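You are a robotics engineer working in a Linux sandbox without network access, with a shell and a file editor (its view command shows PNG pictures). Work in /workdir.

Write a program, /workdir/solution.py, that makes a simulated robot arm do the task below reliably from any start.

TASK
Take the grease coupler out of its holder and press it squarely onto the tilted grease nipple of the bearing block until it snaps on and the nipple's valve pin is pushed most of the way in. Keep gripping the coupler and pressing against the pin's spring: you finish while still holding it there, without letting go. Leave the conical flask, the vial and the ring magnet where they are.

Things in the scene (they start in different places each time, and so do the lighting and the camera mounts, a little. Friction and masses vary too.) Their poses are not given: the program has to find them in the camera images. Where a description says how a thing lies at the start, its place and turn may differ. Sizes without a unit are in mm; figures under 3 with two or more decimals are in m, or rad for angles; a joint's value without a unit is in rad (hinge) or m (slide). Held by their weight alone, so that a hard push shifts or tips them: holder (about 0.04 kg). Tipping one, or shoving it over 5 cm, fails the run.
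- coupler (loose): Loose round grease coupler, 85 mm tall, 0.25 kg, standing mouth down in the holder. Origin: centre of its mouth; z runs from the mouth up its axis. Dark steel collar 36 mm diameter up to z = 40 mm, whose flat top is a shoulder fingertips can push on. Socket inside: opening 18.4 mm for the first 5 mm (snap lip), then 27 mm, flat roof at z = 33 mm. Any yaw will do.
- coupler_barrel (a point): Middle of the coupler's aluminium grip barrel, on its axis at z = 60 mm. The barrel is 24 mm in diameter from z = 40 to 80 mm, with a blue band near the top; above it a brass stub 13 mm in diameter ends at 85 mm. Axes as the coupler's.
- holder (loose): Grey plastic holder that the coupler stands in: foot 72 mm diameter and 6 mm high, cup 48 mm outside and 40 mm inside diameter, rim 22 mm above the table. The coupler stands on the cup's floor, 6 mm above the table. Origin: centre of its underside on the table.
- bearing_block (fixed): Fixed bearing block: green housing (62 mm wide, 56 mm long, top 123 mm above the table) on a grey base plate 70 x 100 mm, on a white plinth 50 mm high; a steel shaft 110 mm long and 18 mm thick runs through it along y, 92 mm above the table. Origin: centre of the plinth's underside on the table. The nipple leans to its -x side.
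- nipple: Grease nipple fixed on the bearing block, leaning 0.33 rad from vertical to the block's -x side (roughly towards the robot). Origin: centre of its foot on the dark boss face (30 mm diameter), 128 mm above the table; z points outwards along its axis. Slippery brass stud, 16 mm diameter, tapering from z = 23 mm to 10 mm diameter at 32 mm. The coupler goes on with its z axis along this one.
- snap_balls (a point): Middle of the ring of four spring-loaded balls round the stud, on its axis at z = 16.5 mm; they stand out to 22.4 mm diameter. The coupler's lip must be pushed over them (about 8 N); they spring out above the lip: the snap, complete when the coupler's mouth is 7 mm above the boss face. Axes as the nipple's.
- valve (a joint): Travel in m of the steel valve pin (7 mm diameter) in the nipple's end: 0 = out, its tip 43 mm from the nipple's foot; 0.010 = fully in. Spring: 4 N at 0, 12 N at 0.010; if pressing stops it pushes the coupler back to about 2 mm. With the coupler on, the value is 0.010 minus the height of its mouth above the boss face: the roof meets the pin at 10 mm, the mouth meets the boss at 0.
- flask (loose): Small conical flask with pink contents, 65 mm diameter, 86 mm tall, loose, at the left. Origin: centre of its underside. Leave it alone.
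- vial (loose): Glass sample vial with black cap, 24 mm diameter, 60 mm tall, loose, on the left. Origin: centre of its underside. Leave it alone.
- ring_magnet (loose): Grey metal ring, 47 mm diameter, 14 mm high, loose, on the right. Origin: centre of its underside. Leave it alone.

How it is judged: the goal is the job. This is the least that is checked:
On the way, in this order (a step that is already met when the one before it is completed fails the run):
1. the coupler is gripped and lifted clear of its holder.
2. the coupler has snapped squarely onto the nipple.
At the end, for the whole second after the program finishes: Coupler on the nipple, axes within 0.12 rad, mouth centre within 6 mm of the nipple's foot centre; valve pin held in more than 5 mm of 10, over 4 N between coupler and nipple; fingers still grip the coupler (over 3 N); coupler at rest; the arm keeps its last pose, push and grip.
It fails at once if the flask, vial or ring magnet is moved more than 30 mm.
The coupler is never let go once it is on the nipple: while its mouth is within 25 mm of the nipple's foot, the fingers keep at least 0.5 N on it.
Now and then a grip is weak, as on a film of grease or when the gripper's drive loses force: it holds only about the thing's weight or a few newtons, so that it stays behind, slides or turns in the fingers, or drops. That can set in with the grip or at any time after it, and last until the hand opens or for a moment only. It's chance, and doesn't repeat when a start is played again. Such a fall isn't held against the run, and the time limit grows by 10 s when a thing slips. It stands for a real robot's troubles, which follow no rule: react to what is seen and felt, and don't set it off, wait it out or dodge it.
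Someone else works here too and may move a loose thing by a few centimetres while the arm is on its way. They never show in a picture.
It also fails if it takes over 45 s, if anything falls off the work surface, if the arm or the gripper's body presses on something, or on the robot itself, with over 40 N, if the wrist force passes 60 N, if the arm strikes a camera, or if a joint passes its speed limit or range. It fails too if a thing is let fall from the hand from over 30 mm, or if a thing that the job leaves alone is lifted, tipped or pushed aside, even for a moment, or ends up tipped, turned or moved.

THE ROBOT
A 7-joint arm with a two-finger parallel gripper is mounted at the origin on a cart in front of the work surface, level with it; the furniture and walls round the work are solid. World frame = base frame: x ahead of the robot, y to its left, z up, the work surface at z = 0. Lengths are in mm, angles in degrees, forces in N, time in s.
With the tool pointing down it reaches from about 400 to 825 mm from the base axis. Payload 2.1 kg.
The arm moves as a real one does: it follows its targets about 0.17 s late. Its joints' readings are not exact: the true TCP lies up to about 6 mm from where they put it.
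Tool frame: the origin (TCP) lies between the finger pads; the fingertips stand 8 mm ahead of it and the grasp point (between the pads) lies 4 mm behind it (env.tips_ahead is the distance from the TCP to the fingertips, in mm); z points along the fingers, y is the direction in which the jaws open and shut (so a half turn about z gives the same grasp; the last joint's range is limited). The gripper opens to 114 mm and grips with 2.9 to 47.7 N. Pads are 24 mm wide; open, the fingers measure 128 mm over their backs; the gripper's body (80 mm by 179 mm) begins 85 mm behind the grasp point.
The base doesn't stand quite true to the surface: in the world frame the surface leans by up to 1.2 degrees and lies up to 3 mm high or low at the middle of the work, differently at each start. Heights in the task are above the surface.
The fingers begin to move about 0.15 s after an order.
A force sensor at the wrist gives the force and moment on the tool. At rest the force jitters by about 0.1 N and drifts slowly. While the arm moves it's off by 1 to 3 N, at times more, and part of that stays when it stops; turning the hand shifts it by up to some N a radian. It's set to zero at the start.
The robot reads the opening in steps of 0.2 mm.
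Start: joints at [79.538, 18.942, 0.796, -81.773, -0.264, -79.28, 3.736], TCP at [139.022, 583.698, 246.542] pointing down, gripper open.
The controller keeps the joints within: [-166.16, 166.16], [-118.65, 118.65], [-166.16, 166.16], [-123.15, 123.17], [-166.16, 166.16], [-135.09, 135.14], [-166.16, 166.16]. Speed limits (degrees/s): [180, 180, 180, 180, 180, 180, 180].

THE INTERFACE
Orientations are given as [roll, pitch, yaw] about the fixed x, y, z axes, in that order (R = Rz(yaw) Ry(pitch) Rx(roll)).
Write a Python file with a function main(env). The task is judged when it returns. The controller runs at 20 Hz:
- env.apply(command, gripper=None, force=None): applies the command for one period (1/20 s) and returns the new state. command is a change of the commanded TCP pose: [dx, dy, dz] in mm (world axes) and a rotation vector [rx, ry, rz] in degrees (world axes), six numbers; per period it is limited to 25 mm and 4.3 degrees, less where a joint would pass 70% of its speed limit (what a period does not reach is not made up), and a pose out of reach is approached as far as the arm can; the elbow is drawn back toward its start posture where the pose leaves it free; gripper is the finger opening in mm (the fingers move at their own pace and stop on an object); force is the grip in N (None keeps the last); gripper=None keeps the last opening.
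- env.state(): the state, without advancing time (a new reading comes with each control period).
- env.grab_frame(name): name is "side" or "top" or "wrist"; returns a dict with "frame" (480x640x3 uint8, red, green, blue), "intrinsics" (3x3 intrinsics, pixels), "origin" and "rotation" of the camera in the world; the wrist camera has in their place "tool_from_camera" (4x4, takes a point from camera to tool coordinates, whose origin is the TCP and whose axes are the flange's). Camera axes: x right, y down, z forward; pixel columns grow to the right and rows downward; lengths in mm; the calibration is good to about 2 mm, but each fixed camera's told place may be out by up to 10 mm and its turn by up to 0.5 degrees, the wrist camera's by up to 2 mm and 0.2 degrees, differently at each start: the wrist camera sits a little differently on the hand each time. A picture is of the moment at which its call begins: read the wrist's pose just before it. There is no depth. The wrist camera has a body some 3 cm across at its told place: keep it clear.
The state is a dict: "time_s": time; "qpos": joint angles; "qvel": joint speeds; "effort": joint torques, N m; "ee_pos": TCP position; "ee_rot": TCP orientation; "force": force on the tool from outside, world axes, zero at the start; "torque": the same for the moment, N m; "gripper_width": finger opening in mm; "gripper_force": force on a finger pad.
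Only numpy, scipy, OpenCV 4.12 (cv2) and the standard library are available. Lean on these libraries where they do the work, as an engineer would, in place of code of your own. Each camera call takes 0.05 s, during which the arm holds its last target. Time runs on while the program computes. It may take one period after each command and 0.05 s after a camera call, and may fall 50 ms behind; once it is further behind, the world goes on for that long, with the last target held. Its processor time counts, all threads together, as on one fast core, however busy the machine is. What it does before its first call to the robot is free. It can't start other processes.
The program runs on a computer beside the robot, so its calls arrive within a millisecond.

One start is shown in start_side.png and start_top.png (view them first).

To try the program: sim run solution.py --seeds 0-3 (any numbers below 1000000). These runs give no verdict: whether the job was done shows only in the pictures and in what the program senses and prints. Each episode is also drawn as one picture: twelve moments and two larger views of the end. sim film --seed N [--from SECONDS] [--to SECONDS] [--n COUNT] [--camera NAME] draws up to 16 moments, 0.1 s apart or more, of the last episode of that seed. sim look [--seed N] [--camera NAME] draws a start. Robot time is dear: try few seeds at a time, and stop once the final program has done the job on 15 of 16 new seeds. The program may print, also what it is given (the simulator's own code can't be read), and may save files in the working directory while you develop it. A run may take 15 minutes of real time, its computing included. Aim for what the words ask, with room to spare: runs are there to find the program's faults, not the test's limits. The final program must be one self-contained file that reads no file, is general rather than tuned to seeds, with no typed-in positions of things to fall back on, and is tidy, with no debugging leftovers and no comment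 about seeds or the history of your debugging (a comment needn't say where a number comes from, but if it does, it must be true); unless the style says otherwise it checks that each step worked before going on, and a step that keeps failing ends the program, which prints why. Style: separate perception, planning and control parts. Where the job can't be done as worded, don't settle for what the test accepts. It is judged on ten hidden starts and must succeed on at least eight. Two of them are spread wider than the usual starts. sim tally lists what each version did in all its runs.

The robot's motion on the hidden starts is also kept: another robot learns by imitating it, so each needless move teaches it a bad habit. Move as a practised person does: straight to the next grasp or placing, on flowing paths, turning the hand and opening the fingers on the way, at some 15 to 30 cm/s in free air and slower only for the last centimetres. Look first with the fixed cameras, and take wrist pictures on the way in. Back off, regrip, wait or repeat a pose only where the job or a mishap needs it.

View /workdir/start_side.png

View /workdir/start_top.png

```bash
cd /workdir; ls -la; sim --help; sim run --help; sim look --help; sim film --help; nproc; python3 -V
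```

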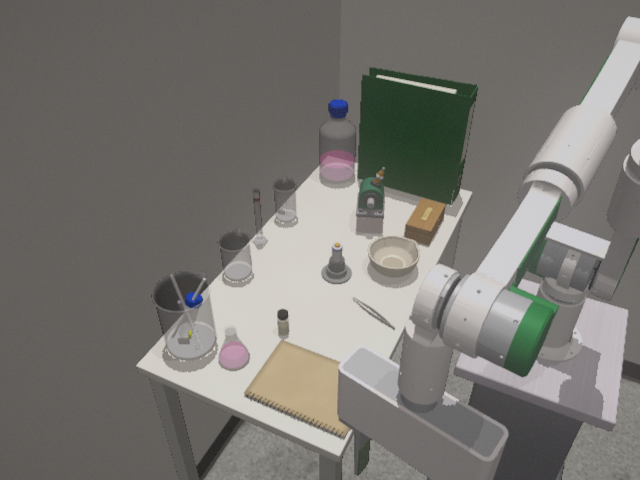

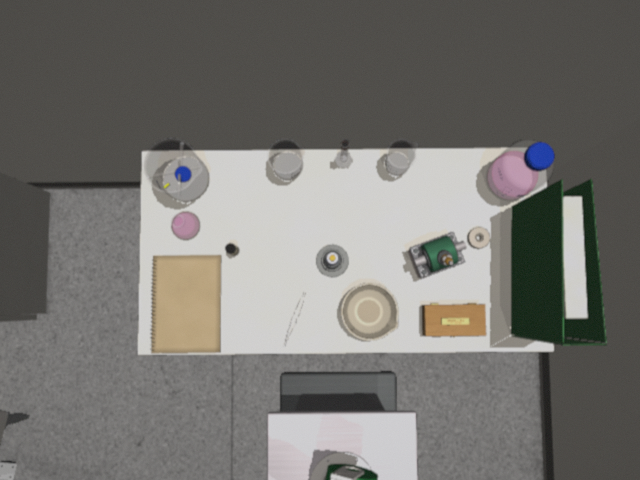

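```text
total 804
drwxr-xr-x  3 agent agent   4096 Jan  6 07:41 .
drwxr-xr-x 23 root  root    4096 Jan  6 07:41 ..
drwxr-xr-x  2 agent agent   4096 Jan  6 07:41 pics
-rw-r--r--  1 agent agent 416389 Jan  1  1970 start_side.png
-rw-r--r--  1 agent agent 392816 Jan  1  1970 start_top.png
usage: sim [-h] {run,look,film,tally} ...

positional arguments:
  {run,look,film,tally}

options:
  -h, --help            show this help message and exit
usage: sim run [-h] [--seeds SEEDS] [--film] program

positional arguments:
  program

options:
  -h, --help     show this help message and exit
  --seeds SEEDS
  --film
usage: sim look [-h] [--seed SEED] [--camera CAMERA]

options:
  -h, --help       show this help message and exit
  --seed SEED
  --camera CAMERA
usage: sim film [-h] [--seed SEED] [--from START] [--to STOP] [--n N]
                [--camera CAMERA]

options:
  -h, --help       show this help message and exit
  --seed SEED
  --from START
  --to STOP
  --n N
  --camera CAMERA
4
Python 3.13.15
```

```bash
cd /workdir; mkdir -p dev data; cat > dev/cap.py <<'E'
import numpy as np, cv2, pickle, time, os
def main(env):
    s=env.state(); print(s, env.tips_ahead, [a for a in dir(env) if not a.startswith('_')])
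    d={n:env.grab_frame(n) for n in ("side","top","wrist")}
    for n in d: print(n,{k:v for k,v in d[n].items() if k!='frame'})
    d['state']=s
    pickle.dump(d,open('data/start_%d.pkl'%(time.time()*1000),'wb'))
E
sim run dev/cap.py --seeds 0-1; ls data pics; sim look --seed 2 --camera top; sim tally
```

```text
seed 0: ran (1.45 s)
  peaks (forces smoothed over 0.04 s; joint_speed as a share of its limit): {'wrist_N': 0.02, 'joint_speed': 0.0}
  printed:
    {'time_s': 0.0, 'qpos': array([ 79.54718745,  18.94207803,   0.9902515 , -81.77807901,
            -0.25882658, -79.08664653,   3.82868193]), 'qvel': array([-0.22197506, -0.10820154, -0.18095552, -0.00083132,  0.11405929,
            0.35164246,  0.01525362]), 'effort': array([-3.79970923e-02, -2.42848783e+01, -9.53613829e-01,  1.24853572e+01,
           -6.00087036e-01, -2.08636335e-02,  1.19471806e-02]), 'ee_pos': array([137.28418472, 585.43536698, 246.39145778]), 'ee_rot': array([-179.91994101,   -0.19106749,   76.70302682]), 'force': array([0., 0., 0.]), 'torque': array([-0.00172107, -0.00111325, -0.00258876]), 'gripper_force': 0.0, 'gripper_width': 113.62799999999999} 8.0 ['Unreachable', 'apply', 'grab_frame', 'state', 'tips_ahead']
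    side {'intrinsics': array([[587.30581971,   0.        , 314.7279604 ],
           [  0.        , 587.30581971, 236.96386525],
           [  0.        ,   0.        ,   1.        ]]), 'origin': array([ 54.28160267, 954.73077005, 946.19165621]), 'rotation': array([-128.85991496,    0.79301296, -154.60051268])}
    top {'intrinsics': array([[655.85145731,   0.        , 329.36110527],
           [  0.        , 655.85145731, 238.12076865],
           [  0.        ,   0.        ,   1.        ]]), 'origin': array([ 377.85283832,   39.4697299 , 1425.40619123]), 'rotation': array([-173.28342158,    0.54421633,  -90.01109997])}
    wrist {'intrinsics': array([[515.14910827,   0.        , 318.32092818],
           [  0.        , 515.14910827, 240.32032958],
           [  0.        ,   0.        ,   1.        ]]), 'tool_from_camera': array([[ 9.17981285e-04, -9.74157073e-01, -2.25869771e-01,
             6.71947687e+01],
           [ 9.99997922e-01,  4.83064491e-04,  1.98078160e-03,
             2.50915851e+01],
           [-1.82048274e-03, -2.25871120e-01,  9.74155492e-01,
            -1.70563700e+02],
           [ 0.00000000e+00,  0.00000000e+00,  0.00000000e+00,
             1.00000000e+00]])}
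seed 1: ran (1.45 s)
  peaks (forces smoothed over 0.04 s; joint_speed as a share of its limit): {'wrist_N': 0.3, 'joint_speed': 0.01}
  printed:
    {'time_s': 0.0, 'qpos': array([ 79.6183096 ,  19.17942599,   0.99657941, -82.01731791,
            -0.2552055 , -79.08745004,   3.86950465]), 'qvel': array([ 0.05367339,  0.22664364,  0.43790443, -0.05378575,  0.81131848,
            0.21925276,  0.04688633]), 'effort': array([-4.41303850e-01, -1.91261837e+01, -1.16135742e+00,  1.00700936e+01,
           -5.36844044e-01, -5.11680534e-03,  1.15564039e-02]), 'ee_pos': array([136.2037568 , 584.02988519, 242.051026  ]), 'ee_rot': array([-179.94212151,    0.28588715,   76.73995598]), 'force': array([0., 0., 0.]), 'torque': array([ 0.00255461, -0.00584484,  0.00172925]), 'gripper_force': 0.0, 'gripper_width': 113.62799999999999} 8.0 ['Unreachable', 'apply', 'grab_frame', 'state', 'tips_ahead']
    side {'intrinsics': array([[587.30581971,   0.        , 314.7279604 ],
           [  0.        , 587.30581971, 236.96386525],
           [  0.        ,   0.        ,   1.        ]]), 'origin': array([ 87.5532325 , 970.83355435, 962.88985878]), 'rotation': array([-129.45175003,   -0.66795808, -155.74001395])}
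    top {'intrinsics': array([[655.85145731,   0.        , 329.36110527],
           [  0.        , 655.85145731, 238.12076865],
           [  0.        ,   0.        ,   1.        ]]), 'origin': array([ 395.63607429,   47.70644235, 1417.01395753]), 'rotation': array([-175.59749601,   -0.20869734,  -91.09112738])}
    wrist {'intrinsics': array([[515.14910827,   0.        , 318.32092818],
           [  0.        , 515.14910827, 240.32032958],
           [  0.        ,   0.        ,   1.        ]]), 'tool_from_camera': array([[ 9.17981285e-04, -9.74157073e-01, -2.25869771e-01,
             6.71948776e+01],
           [ 9.99997922e-01,  4.83064491e-04,  1.98078160e-03,
             2.50906759e+01],
           [-1.82048274e-03, -2.25871120e-01,  9.74155492e-01,
            -1.70562949e+02],
           [ 0.00000000e+00,  0.00000000e+00,  0.00000000e+00,
             1.00000000e+00]])}
2 run
data:
start_1799221363817.pkl
start_1799221363850.pkl

pics:
picture: /workdir/pics/look_1.png
version 1, dev/cap.py: 2 runs, on seeds 0-1; peak wrist force 0 N, highest fall 0 mm, largest shift of a thing to be left alone 0 mm
The program as it stands hasn't run.
```

```bash
cd /workdir; for s in 3 4 5 6 7 8 9 10; do sim look --seed $s --camera top; done; for s in 3 4 5 6; do sim look --seed $s --camera side; done; ls pics; python3 -c "
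import cv2,numpy as np,pickle,glob
ims=[cv2.imread('pics/look_%d.png'%i) for i in range(1,14)]
print([i.shape for i in ims])
cv2.imwrite('m.png',np.vstack([np.hstack([i[110:400,100:640] for i in ims[k:k+3]]) for k in (0,3,6)]))
cv2.imwrite('m2.png',np.vstack([np.hstack(ims[k:k+2]) for k in (9,11)]))
o=[]
for f in sorted(glob.glob('data/start*')):
    d=pickle.load(open(f,'rb')); o.append(np.hstack([d[n]['frame'][...,::-1] for n in ('side','top','wrist')]))
cv2.imwrite('m3.png',np.vstack(o))
"
```

View /workdir/m.png

View /workdir/m2.png

View /workdir/m3.png

```text
picture: /workdir/pics/look_2.png
picture: /workdir/pics/look_3.png
picture: /workdir/pics/look_4.png
picture: /workdir/pics/look_5.png
picture: /workdir/pics/look_6.png
picture: /workdir/pics/look_7.png
picture: /workdir/pics/look_8.png
picture: /workdir/pics/look_9.png
picture: /workdir/pics/look_10.png
picture: /workdir/pics/look_11.png
picture: /workdir/pics/look_12.png
picture: /workdir/pics/look_13.png
look_1.png
look_10.png
look_11.png
look_12.png
look_13.png
look_2.png
look_3.png
look_4.png
look_5.png
look_6.png
look_7.png
look_8.png
look_9.png
[(480, 640, 3), (480, 640, 3), (480, 640, 3), (480, 640, 3), (480, 640, 3), (480, 640, 3), (480, 640, 3), (480, 640, 3), (480, 640, 3), (480, 640, 3), (480, 640, 3), (480, 640, 3), (480, 640, 3)]
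```

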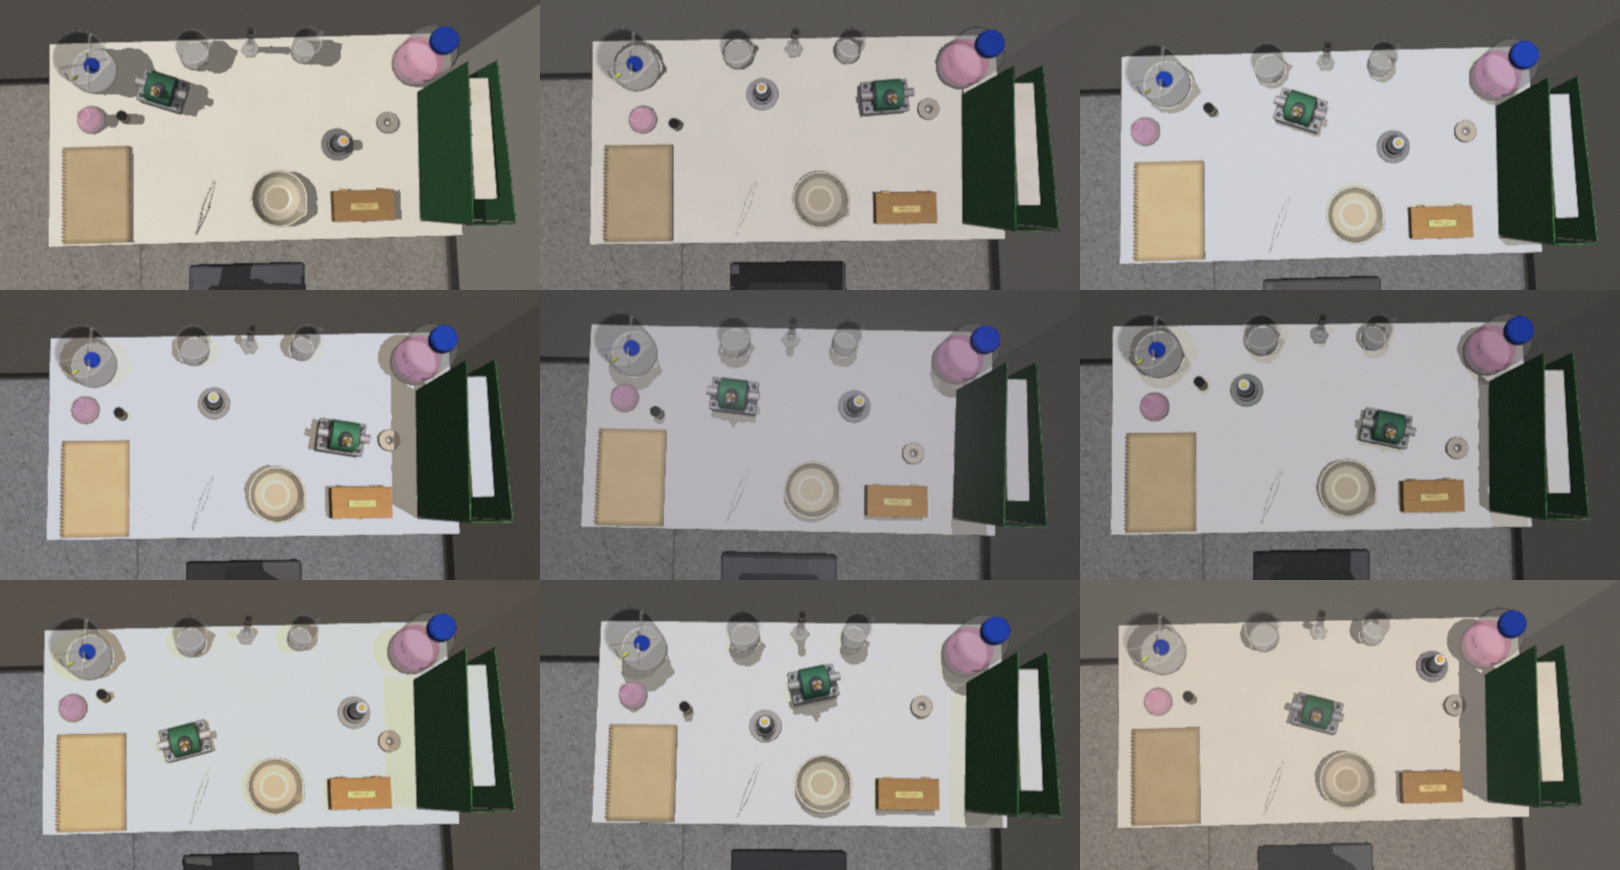

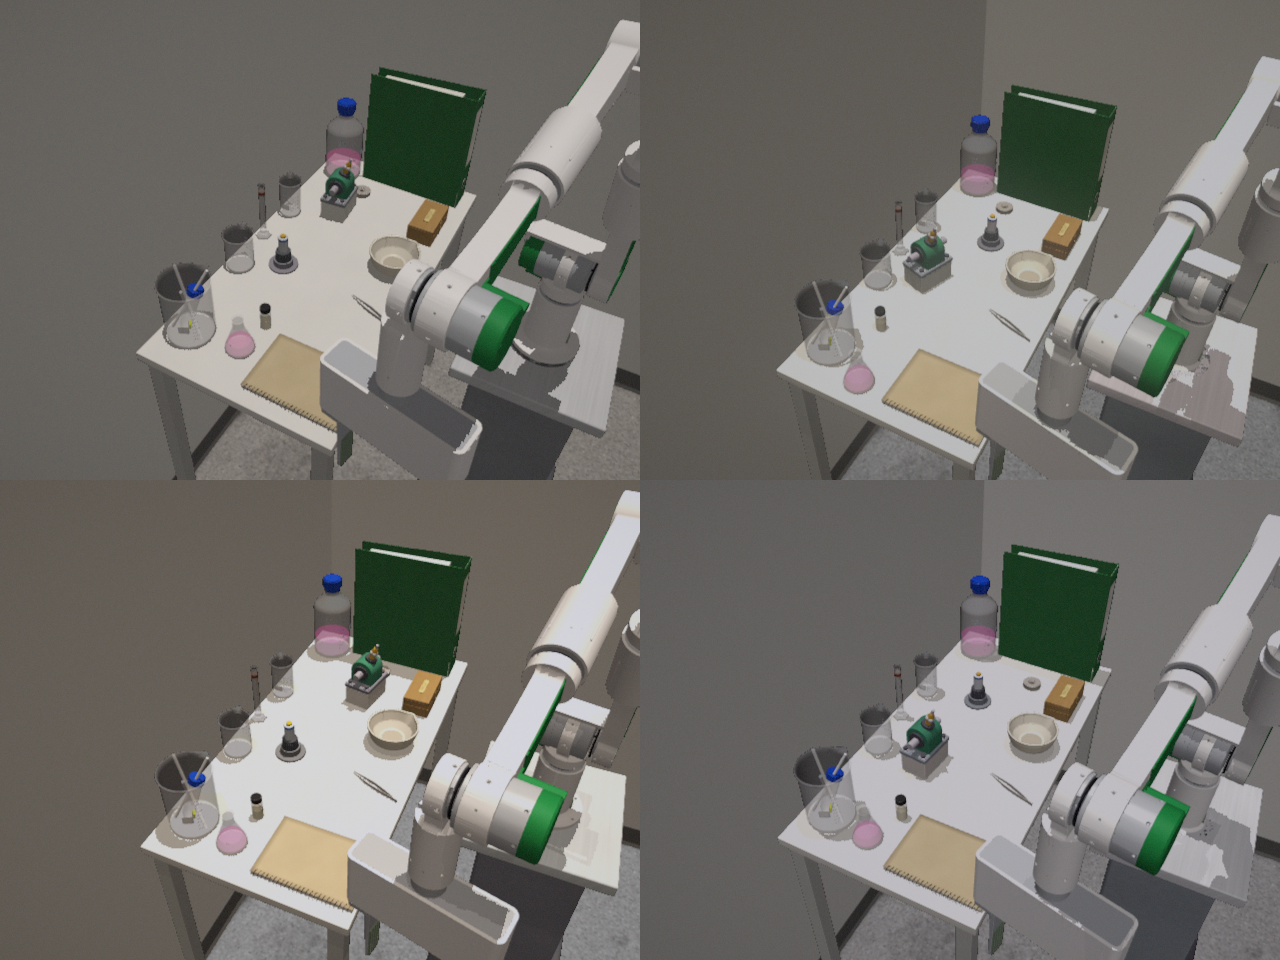

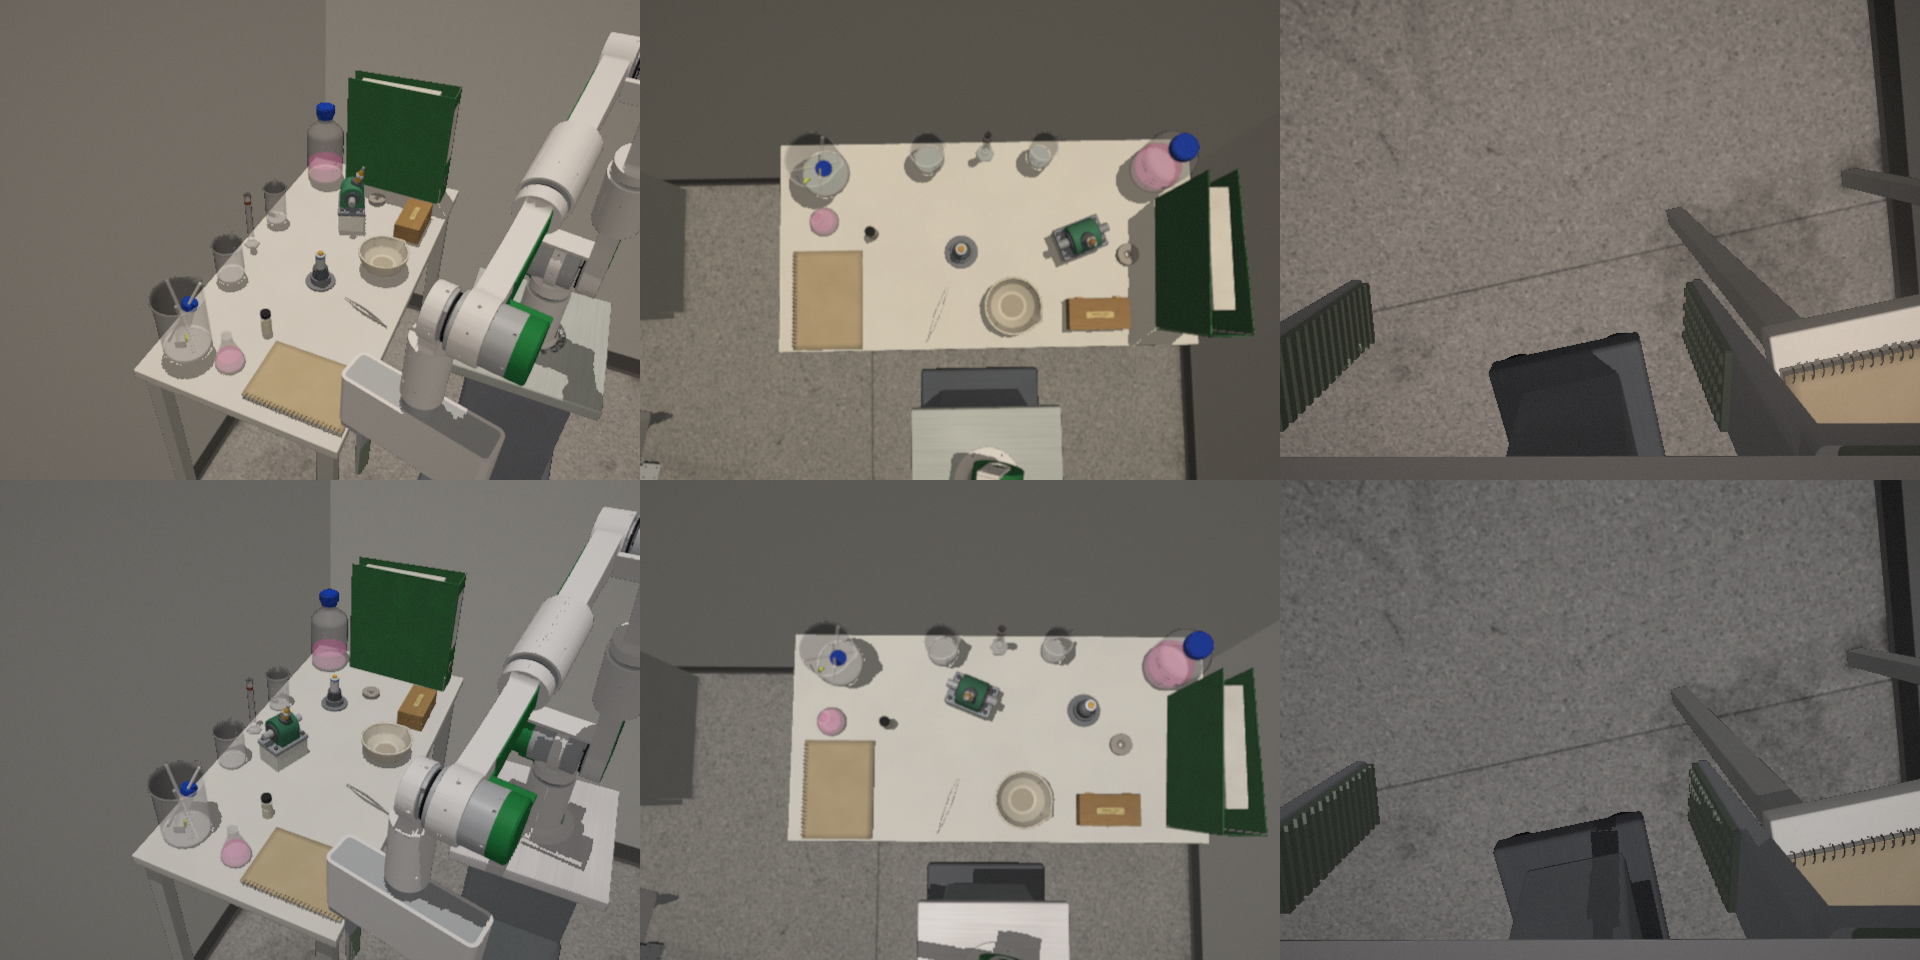

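```bash
cd /workdir; cat > dev/z.py <<'E'
import cv2,numpy as np,pickle,glob
from scipy.spatial.transform import Rotation as Ro
fs=sorted(glob.glob('data/start*'))
ds=[pickle.load(open(f,'rb')) for f in fs]
def crop(im,u,v,r=40): return cv2.resize(im[v-r:v+r,u-r:u+r,::-1],None,fx=6,fy=6,interpolation=cv2.INTER_CUBIC)
a=np.hstack([crop(ds[0]['top']['frame'],321,250),crop(ds[0]['top']['frame'],440,240),crop(ds[0]['side']['frame'],320,270),crop(ds[0]['side']['frame'],352,200)])
b=np.hstack([crop(ds[1]['top']['frame'],444,230),crop(ds[1]['top']['frame'],333,214),crop(ds[1]['side']['frame'],335,213),crop(ds[1]['side']['frame'],283,257)])
cv2.imwrite('m.png',np.vstack([a,b]))
def ray(c,u,v):
    R=Ro.from_euler('xyz',c['rotation'],degrees=True).as_matrix()
    d=R@np.linalg.solve(c['intrinsics'],[u,v,1]); return c['origin'],d/np.linalg.norm(d)
def tri(rs):
    A=sum(np.eye(3)-np.outer(d,d) for o,d in rs); b=sum((np.eye(3)-np.outer(d,d))@o for o,d in rs); return np.linalg.solve(A,b).round()
d=ds[0]
def pl(u,v,z):
    o,r=ray(d['top'],u,v); return (o+r*(z-o[2])/r[2]).round()
for n,t,s in [('bottle',(544,146),(325,107)),('binder near corner',(569,333),(461,89)),('binder far',(568,172),(349,78)),('cyl',(347,135),(247,195)),('coupler',(321,248),(320,255)),('pen',(181,135),(175,278))]:
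    print(n,tri([ray(d['top'],*t),ray(d['side'],*s)]))
for n,p in [('tab',(140,146,0)),('tab',(140,351,0)),('tab',(557,343,0)),('binderbase',(516,207,0)),('binderbase',(516,315,0)),('beaker',(287,160,0)),('beaker',(399,159,0)),('bigbeaker',(186,176,0)),('bowl',(372,307,40)),('block',(440,240,100))]: print(n,pl(*p))
E
python3 dev/z.py
```

View /workdir/m.png

```text
bottle [ 648. -356.  231.]
binder near corner [ 307. -342.  358.]
binder far [ 584. -363.  323.]
cyl [691.   2. 159.]
coupler [476.  58.  94.]
pen [686. 318. 167.]
tab [715. 451.   0.]
tab [270. 450.   0.]
tab [ 270. -443.    0.]
binderbase [ 565. -367.    0.]
binderbase [ 331. -358.    0.]
beaker [678. 130.   0.]
beaker [ 675. -115.    0.]
bigbeaker [646. 351.   0.]
bowl [356. -46.  40.]
block [ 489. -182.  100.]
```

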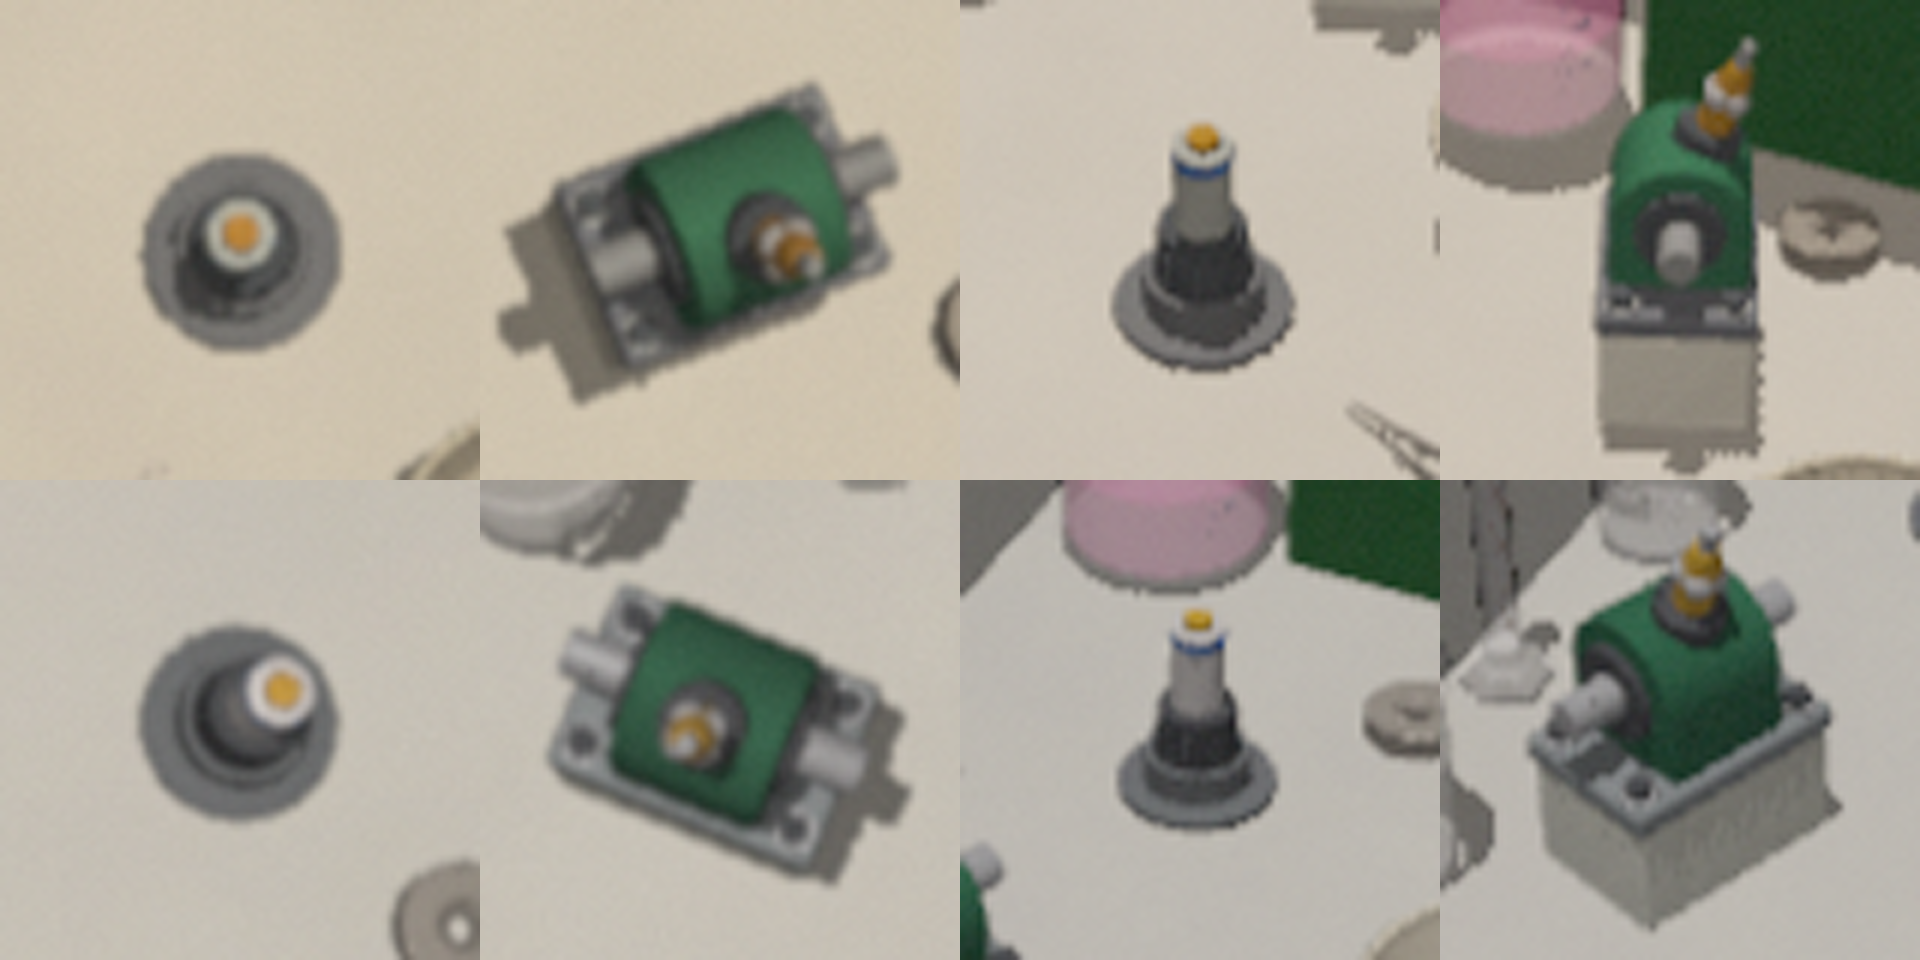

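```bash
cd /workdir; mkdir -p looks; time (for s in $(seq 0 59); do for c in top side; do p=$(sim look --seed $s --camera $c | awk '{print $2}'); mv $p looks/${c}_$s.png; done; done); python3 -c "
import cv2,numpy as np
ims=[cv2.resize(cv2.imread('looks/top_%d.png'%i)[110:380,130:630],None,fx=.64,fy=.64,interpolation=cv2.INTER_AREA) for i in range(60)]
for i,m in enumerate(ims): cv2.putText(m,str(i),(2,14),0,.5,(0,255,255),1)
cv2.imwrite('m.png',np.vstack([np.hstack(ims[k:k+6]) for k in range(0,60,6)]))"
```

View /workdir/m.png

```text

real	3m8.695s
user	0m3.567s
sys	0m0.804s
```

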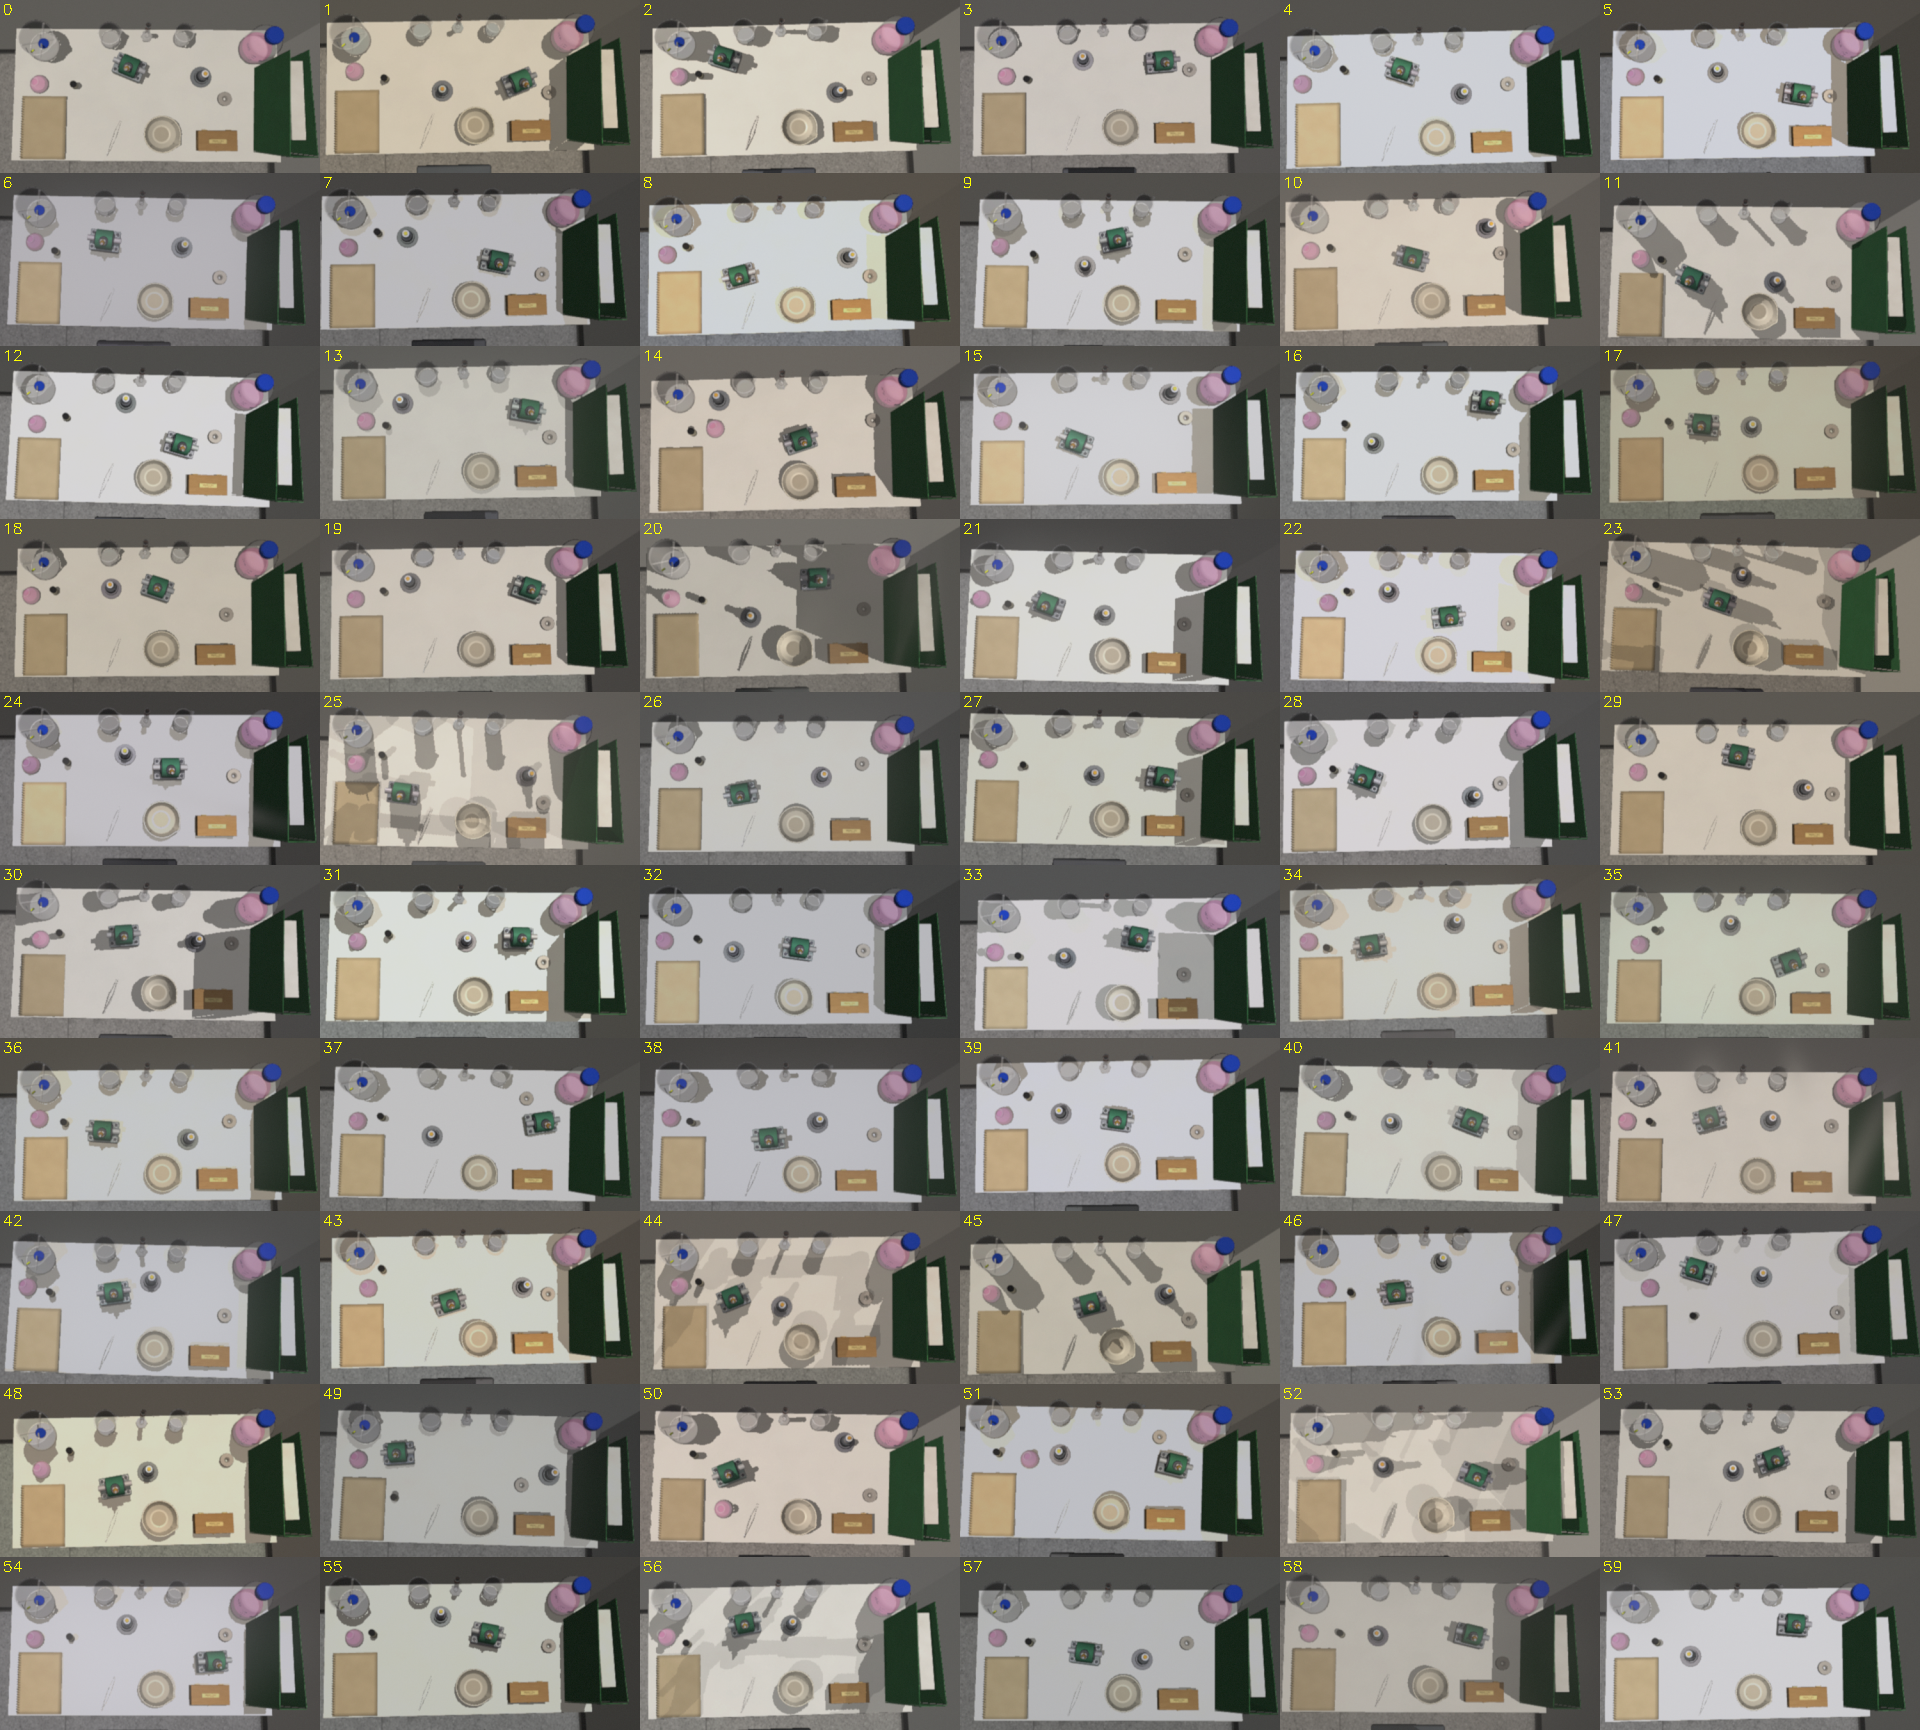

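```bash
cd /workdir; cat > dev/c.py <<'E'
import cv2,numpy as np
tiles=[]
for i in range(60):
    im=cv2.imread('looks/top_%d.png'%i); f=cv2.GaussianBlur(im.astype(np.float32),(0,0),.7)
    b,g,r=cv2.split(f)
    brass=(np.minimum(r,1.3*g)-b)/(r+b+20)
    green=(g-np.maximum(r,b))/(g+20)
    dog=cv2.GaussianBlur(brass,(0,0),1.2)-cv2.dilate(cv2.GaussianBlur(brass,(0,0),1.2),np.pad(np.zeros((13,13),np.uint8),1,constant_values=1))
    mx=(dog==cv2.dilate(dog,np.ones((9,9))))&(dog>.08)
    vs,us=np.nonzero(mx); o=np.argsort(-dog[vs,us])[:4]
    print(i,[(int(us[k]),int(vs[k]),round(float(dog[vs[k],us[k]]),2)) for k in o])
    for k in o[:3]:
        tiles.append(cv2.resize(cv2.getRectSubPix(im,(64,64),(float(us[k]),float(vs[k]))),None,fx=2,fy=2,interpolation=cv2.INTER_CUBIC))
    for k in range(3-len(o[:3])): tiles.append(np.zeros((128,128,3),np.uint8))
cv2.imwrite('m.png',np.vstack([np.hstack(tiles[k:k+15]) for k in range(0,180,15)]))
E
python3 dev/c.py
```

View /workdir/m.png

```text
0 [(451, 225, 0.31), (329, 215, 0.28), (181, 188, 0.21)]
1 [(321, 248, 0.34), (451, 241, 0.27), (166, 180, 0.24)]
2 [(443, 250, 0.33), (256, 201, 0.31), (175, 187, 0.11)]
3 [(321, 197, 0.32), (452, 208, 0.28), (178, 185, 0.26)]
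4 [(418, 252, 0.33), (317, 221, 0.28), (168, 200, 0.17)]
5 [(447, 260, 0.29), (313, 217, 0.25), (175, 191, 0.21)]
6 [(419, 220, 0.26), (290, 217, 0.21), (174, 179, 0.19)]
7 [(263, 204, 0.31), (410, 252, 0.3), (159, 181, 0.28)]
8 [(462, 237, 0.3), (284, 274, 0.28), (170, 193, 0.21)]
9 [(324, 251, 0.3), (376, 214, 0.29), (185, 184, 0.25)]
10 [(460, 189, 0.31), (336, 246, 0.23), (164, 189, 0.21)]
11 [(407, 277, 0.36), (267, 279, 0.29), (176, 195, 0.14)]
12 [(415, 268, 0.3), (326, 191, 0.29), (174, 183, 0.24)]
13 [(254, 193, 0.28), (176, 181, 0.24), (459, 212, 0.23)]
14 [(248, 186, 0.32), (385, 260, 0.3), (172, 198, 0.24)]
15 [(465, 176, 0.27), (307, 264, 0.21), (176, 187, 0.2)]
16 [(272, 258, 0.31), (459, 197, 0.3), (180, 184, 0.2)]
17 [(368, 232, 0.25), (287, 236, 0.22), (172, 182, 0.2)]
18 [(301, 212, 0.32), (375, 218, 0.27), (182, 189, 0.22)]
19 [(460, 220, 0.3), (267, 203, 0.26), (173, 192, 0.21)]
20 [(302, 260, 0.33), (410, 204, 0.19), (166, 188, 0.11)]
21 [(357, 256, 0.29), (261, 247, 0.21), (171, 192, 0.21)]
22 [(396, 267, 0.31), (298, 219, 0.28), (179, 193, 0.2)]
23 [(353, 193, 0.29), (314, 241, 0.29), (168, 178, 0.1)]
24 [(325, 201, 0.29), (398, 232, 0.27), (179, 180, 0.22)]
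25 [(461, 237, 0.26), (254, 273, 0.22)]
26 [(418, 237, 0.29), (286, 274, 0.22), (174, 190, 0.18)]
27 [(340, 236, 0.37), (452, 247, 0.3), (170, 178, 0.22)]
28 [(437, 270, 0.35), (257, 246, 0.28), (162, 189, 0.16)]
29 [(455, 259, 0.32), (346, 210, 0.26), (176, 195, 0.24)]
30 [(441, 225, 0.31), (323, 221, 0.21), (179, 180, 0.17)]
31 [(447, 225, 0.31), (360, 224, 0.29), (171, 184, 0.2)]
32 [(273, 241, 0.33), (379, 243, 0.29), (169, 189, 0.24)]
33 [(291, 251, 0.35), (409, 225, 0.29), (182, 199, 0.19)]
34 [(407, 195, 0.24), (269, 239, 0.2), (171, 184, 0.2)]
35 [(334, 197, 0.26), (434, 267, 0.19), (172, 187, 0.09)]
36 [(428, 264, 0.27), (288, 259, 0.21), (182, 194, 0.1)]
37 [(304, 260, 0.33), (485, 246, 0.3), (179, 189, 0.22)]
38 [(411, 236, 0.3), (330, 271, 0.22), (179, 192, 0.18)]
39 [(284, 223, 0.3), (375, 240, 0.29), (181, 183, 0.18)]
40 [(301, 238, 0.28), (184, 186, 0.24), (429, 242, 0.21)]
41 [(400, 234, 0.27), (300, 238, 0.12), (174, 196, 0.12)]
42 [(367, 213, 0.25), (174, 191, 0.22), (307, 240, 0.19)]
43 [(454, 224, 0.3), (335, 257, 0.28), (174, 186, 0.21)]
44 [(352, 256, 0.34), (275, 248, 0.28), (179, 189, 0.21)]
45 [(457, 234, 0.3), (334, 259, 0.28), (171, 196, 0.13)]
46 [(384, 182, 0.3), (312, 240, 0.27), (179, 182, 0.23)]
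47 [(384, 206, 0.33), (275, 202, 0.29), (178, 187, 0.27)]
48 [(362, 243, 0.29), (310, 274, 0.28), (176, 198, 0.22)]
49 [(497, 247, 0.28), (248, 219, 0.19), (183, 184, 0.18)]
50 [(457, 194, 0.28), (268, 251, 0.26), (178, 187, 0.1)]
51 [(284, 214, 0.3), (471, 239, 0.28), (164, 178, 0.18)]
52 [(289, 235, 0.32), (438, 256, 0.29), (171, 189, 0.14)]
53 [(337, 241, 0.32), (406, 229, 0.27), (186, 183, 0.17)]
54 [(328, 209, 0.25), (472, 278, 0.18), (174, 189, 0.1)]
55 [(318, 195, 0.31), (394, 232, 0.29), (164, 188, 0.11)]
56 [(368, 211, 0.34), (293, 216, 0.26), (168, 194, 0.17)]
57 [(419, 266, 0.35), (323, 263, 0.27), (184, 195, 0.2)]
58 [(281, 229, 0.26), (164, 182, 0.19), (433, 235, 0.18)]
59 [(268, 261, 0.29), (438, 216, 0.28), (166, 197, 0.14)]
```

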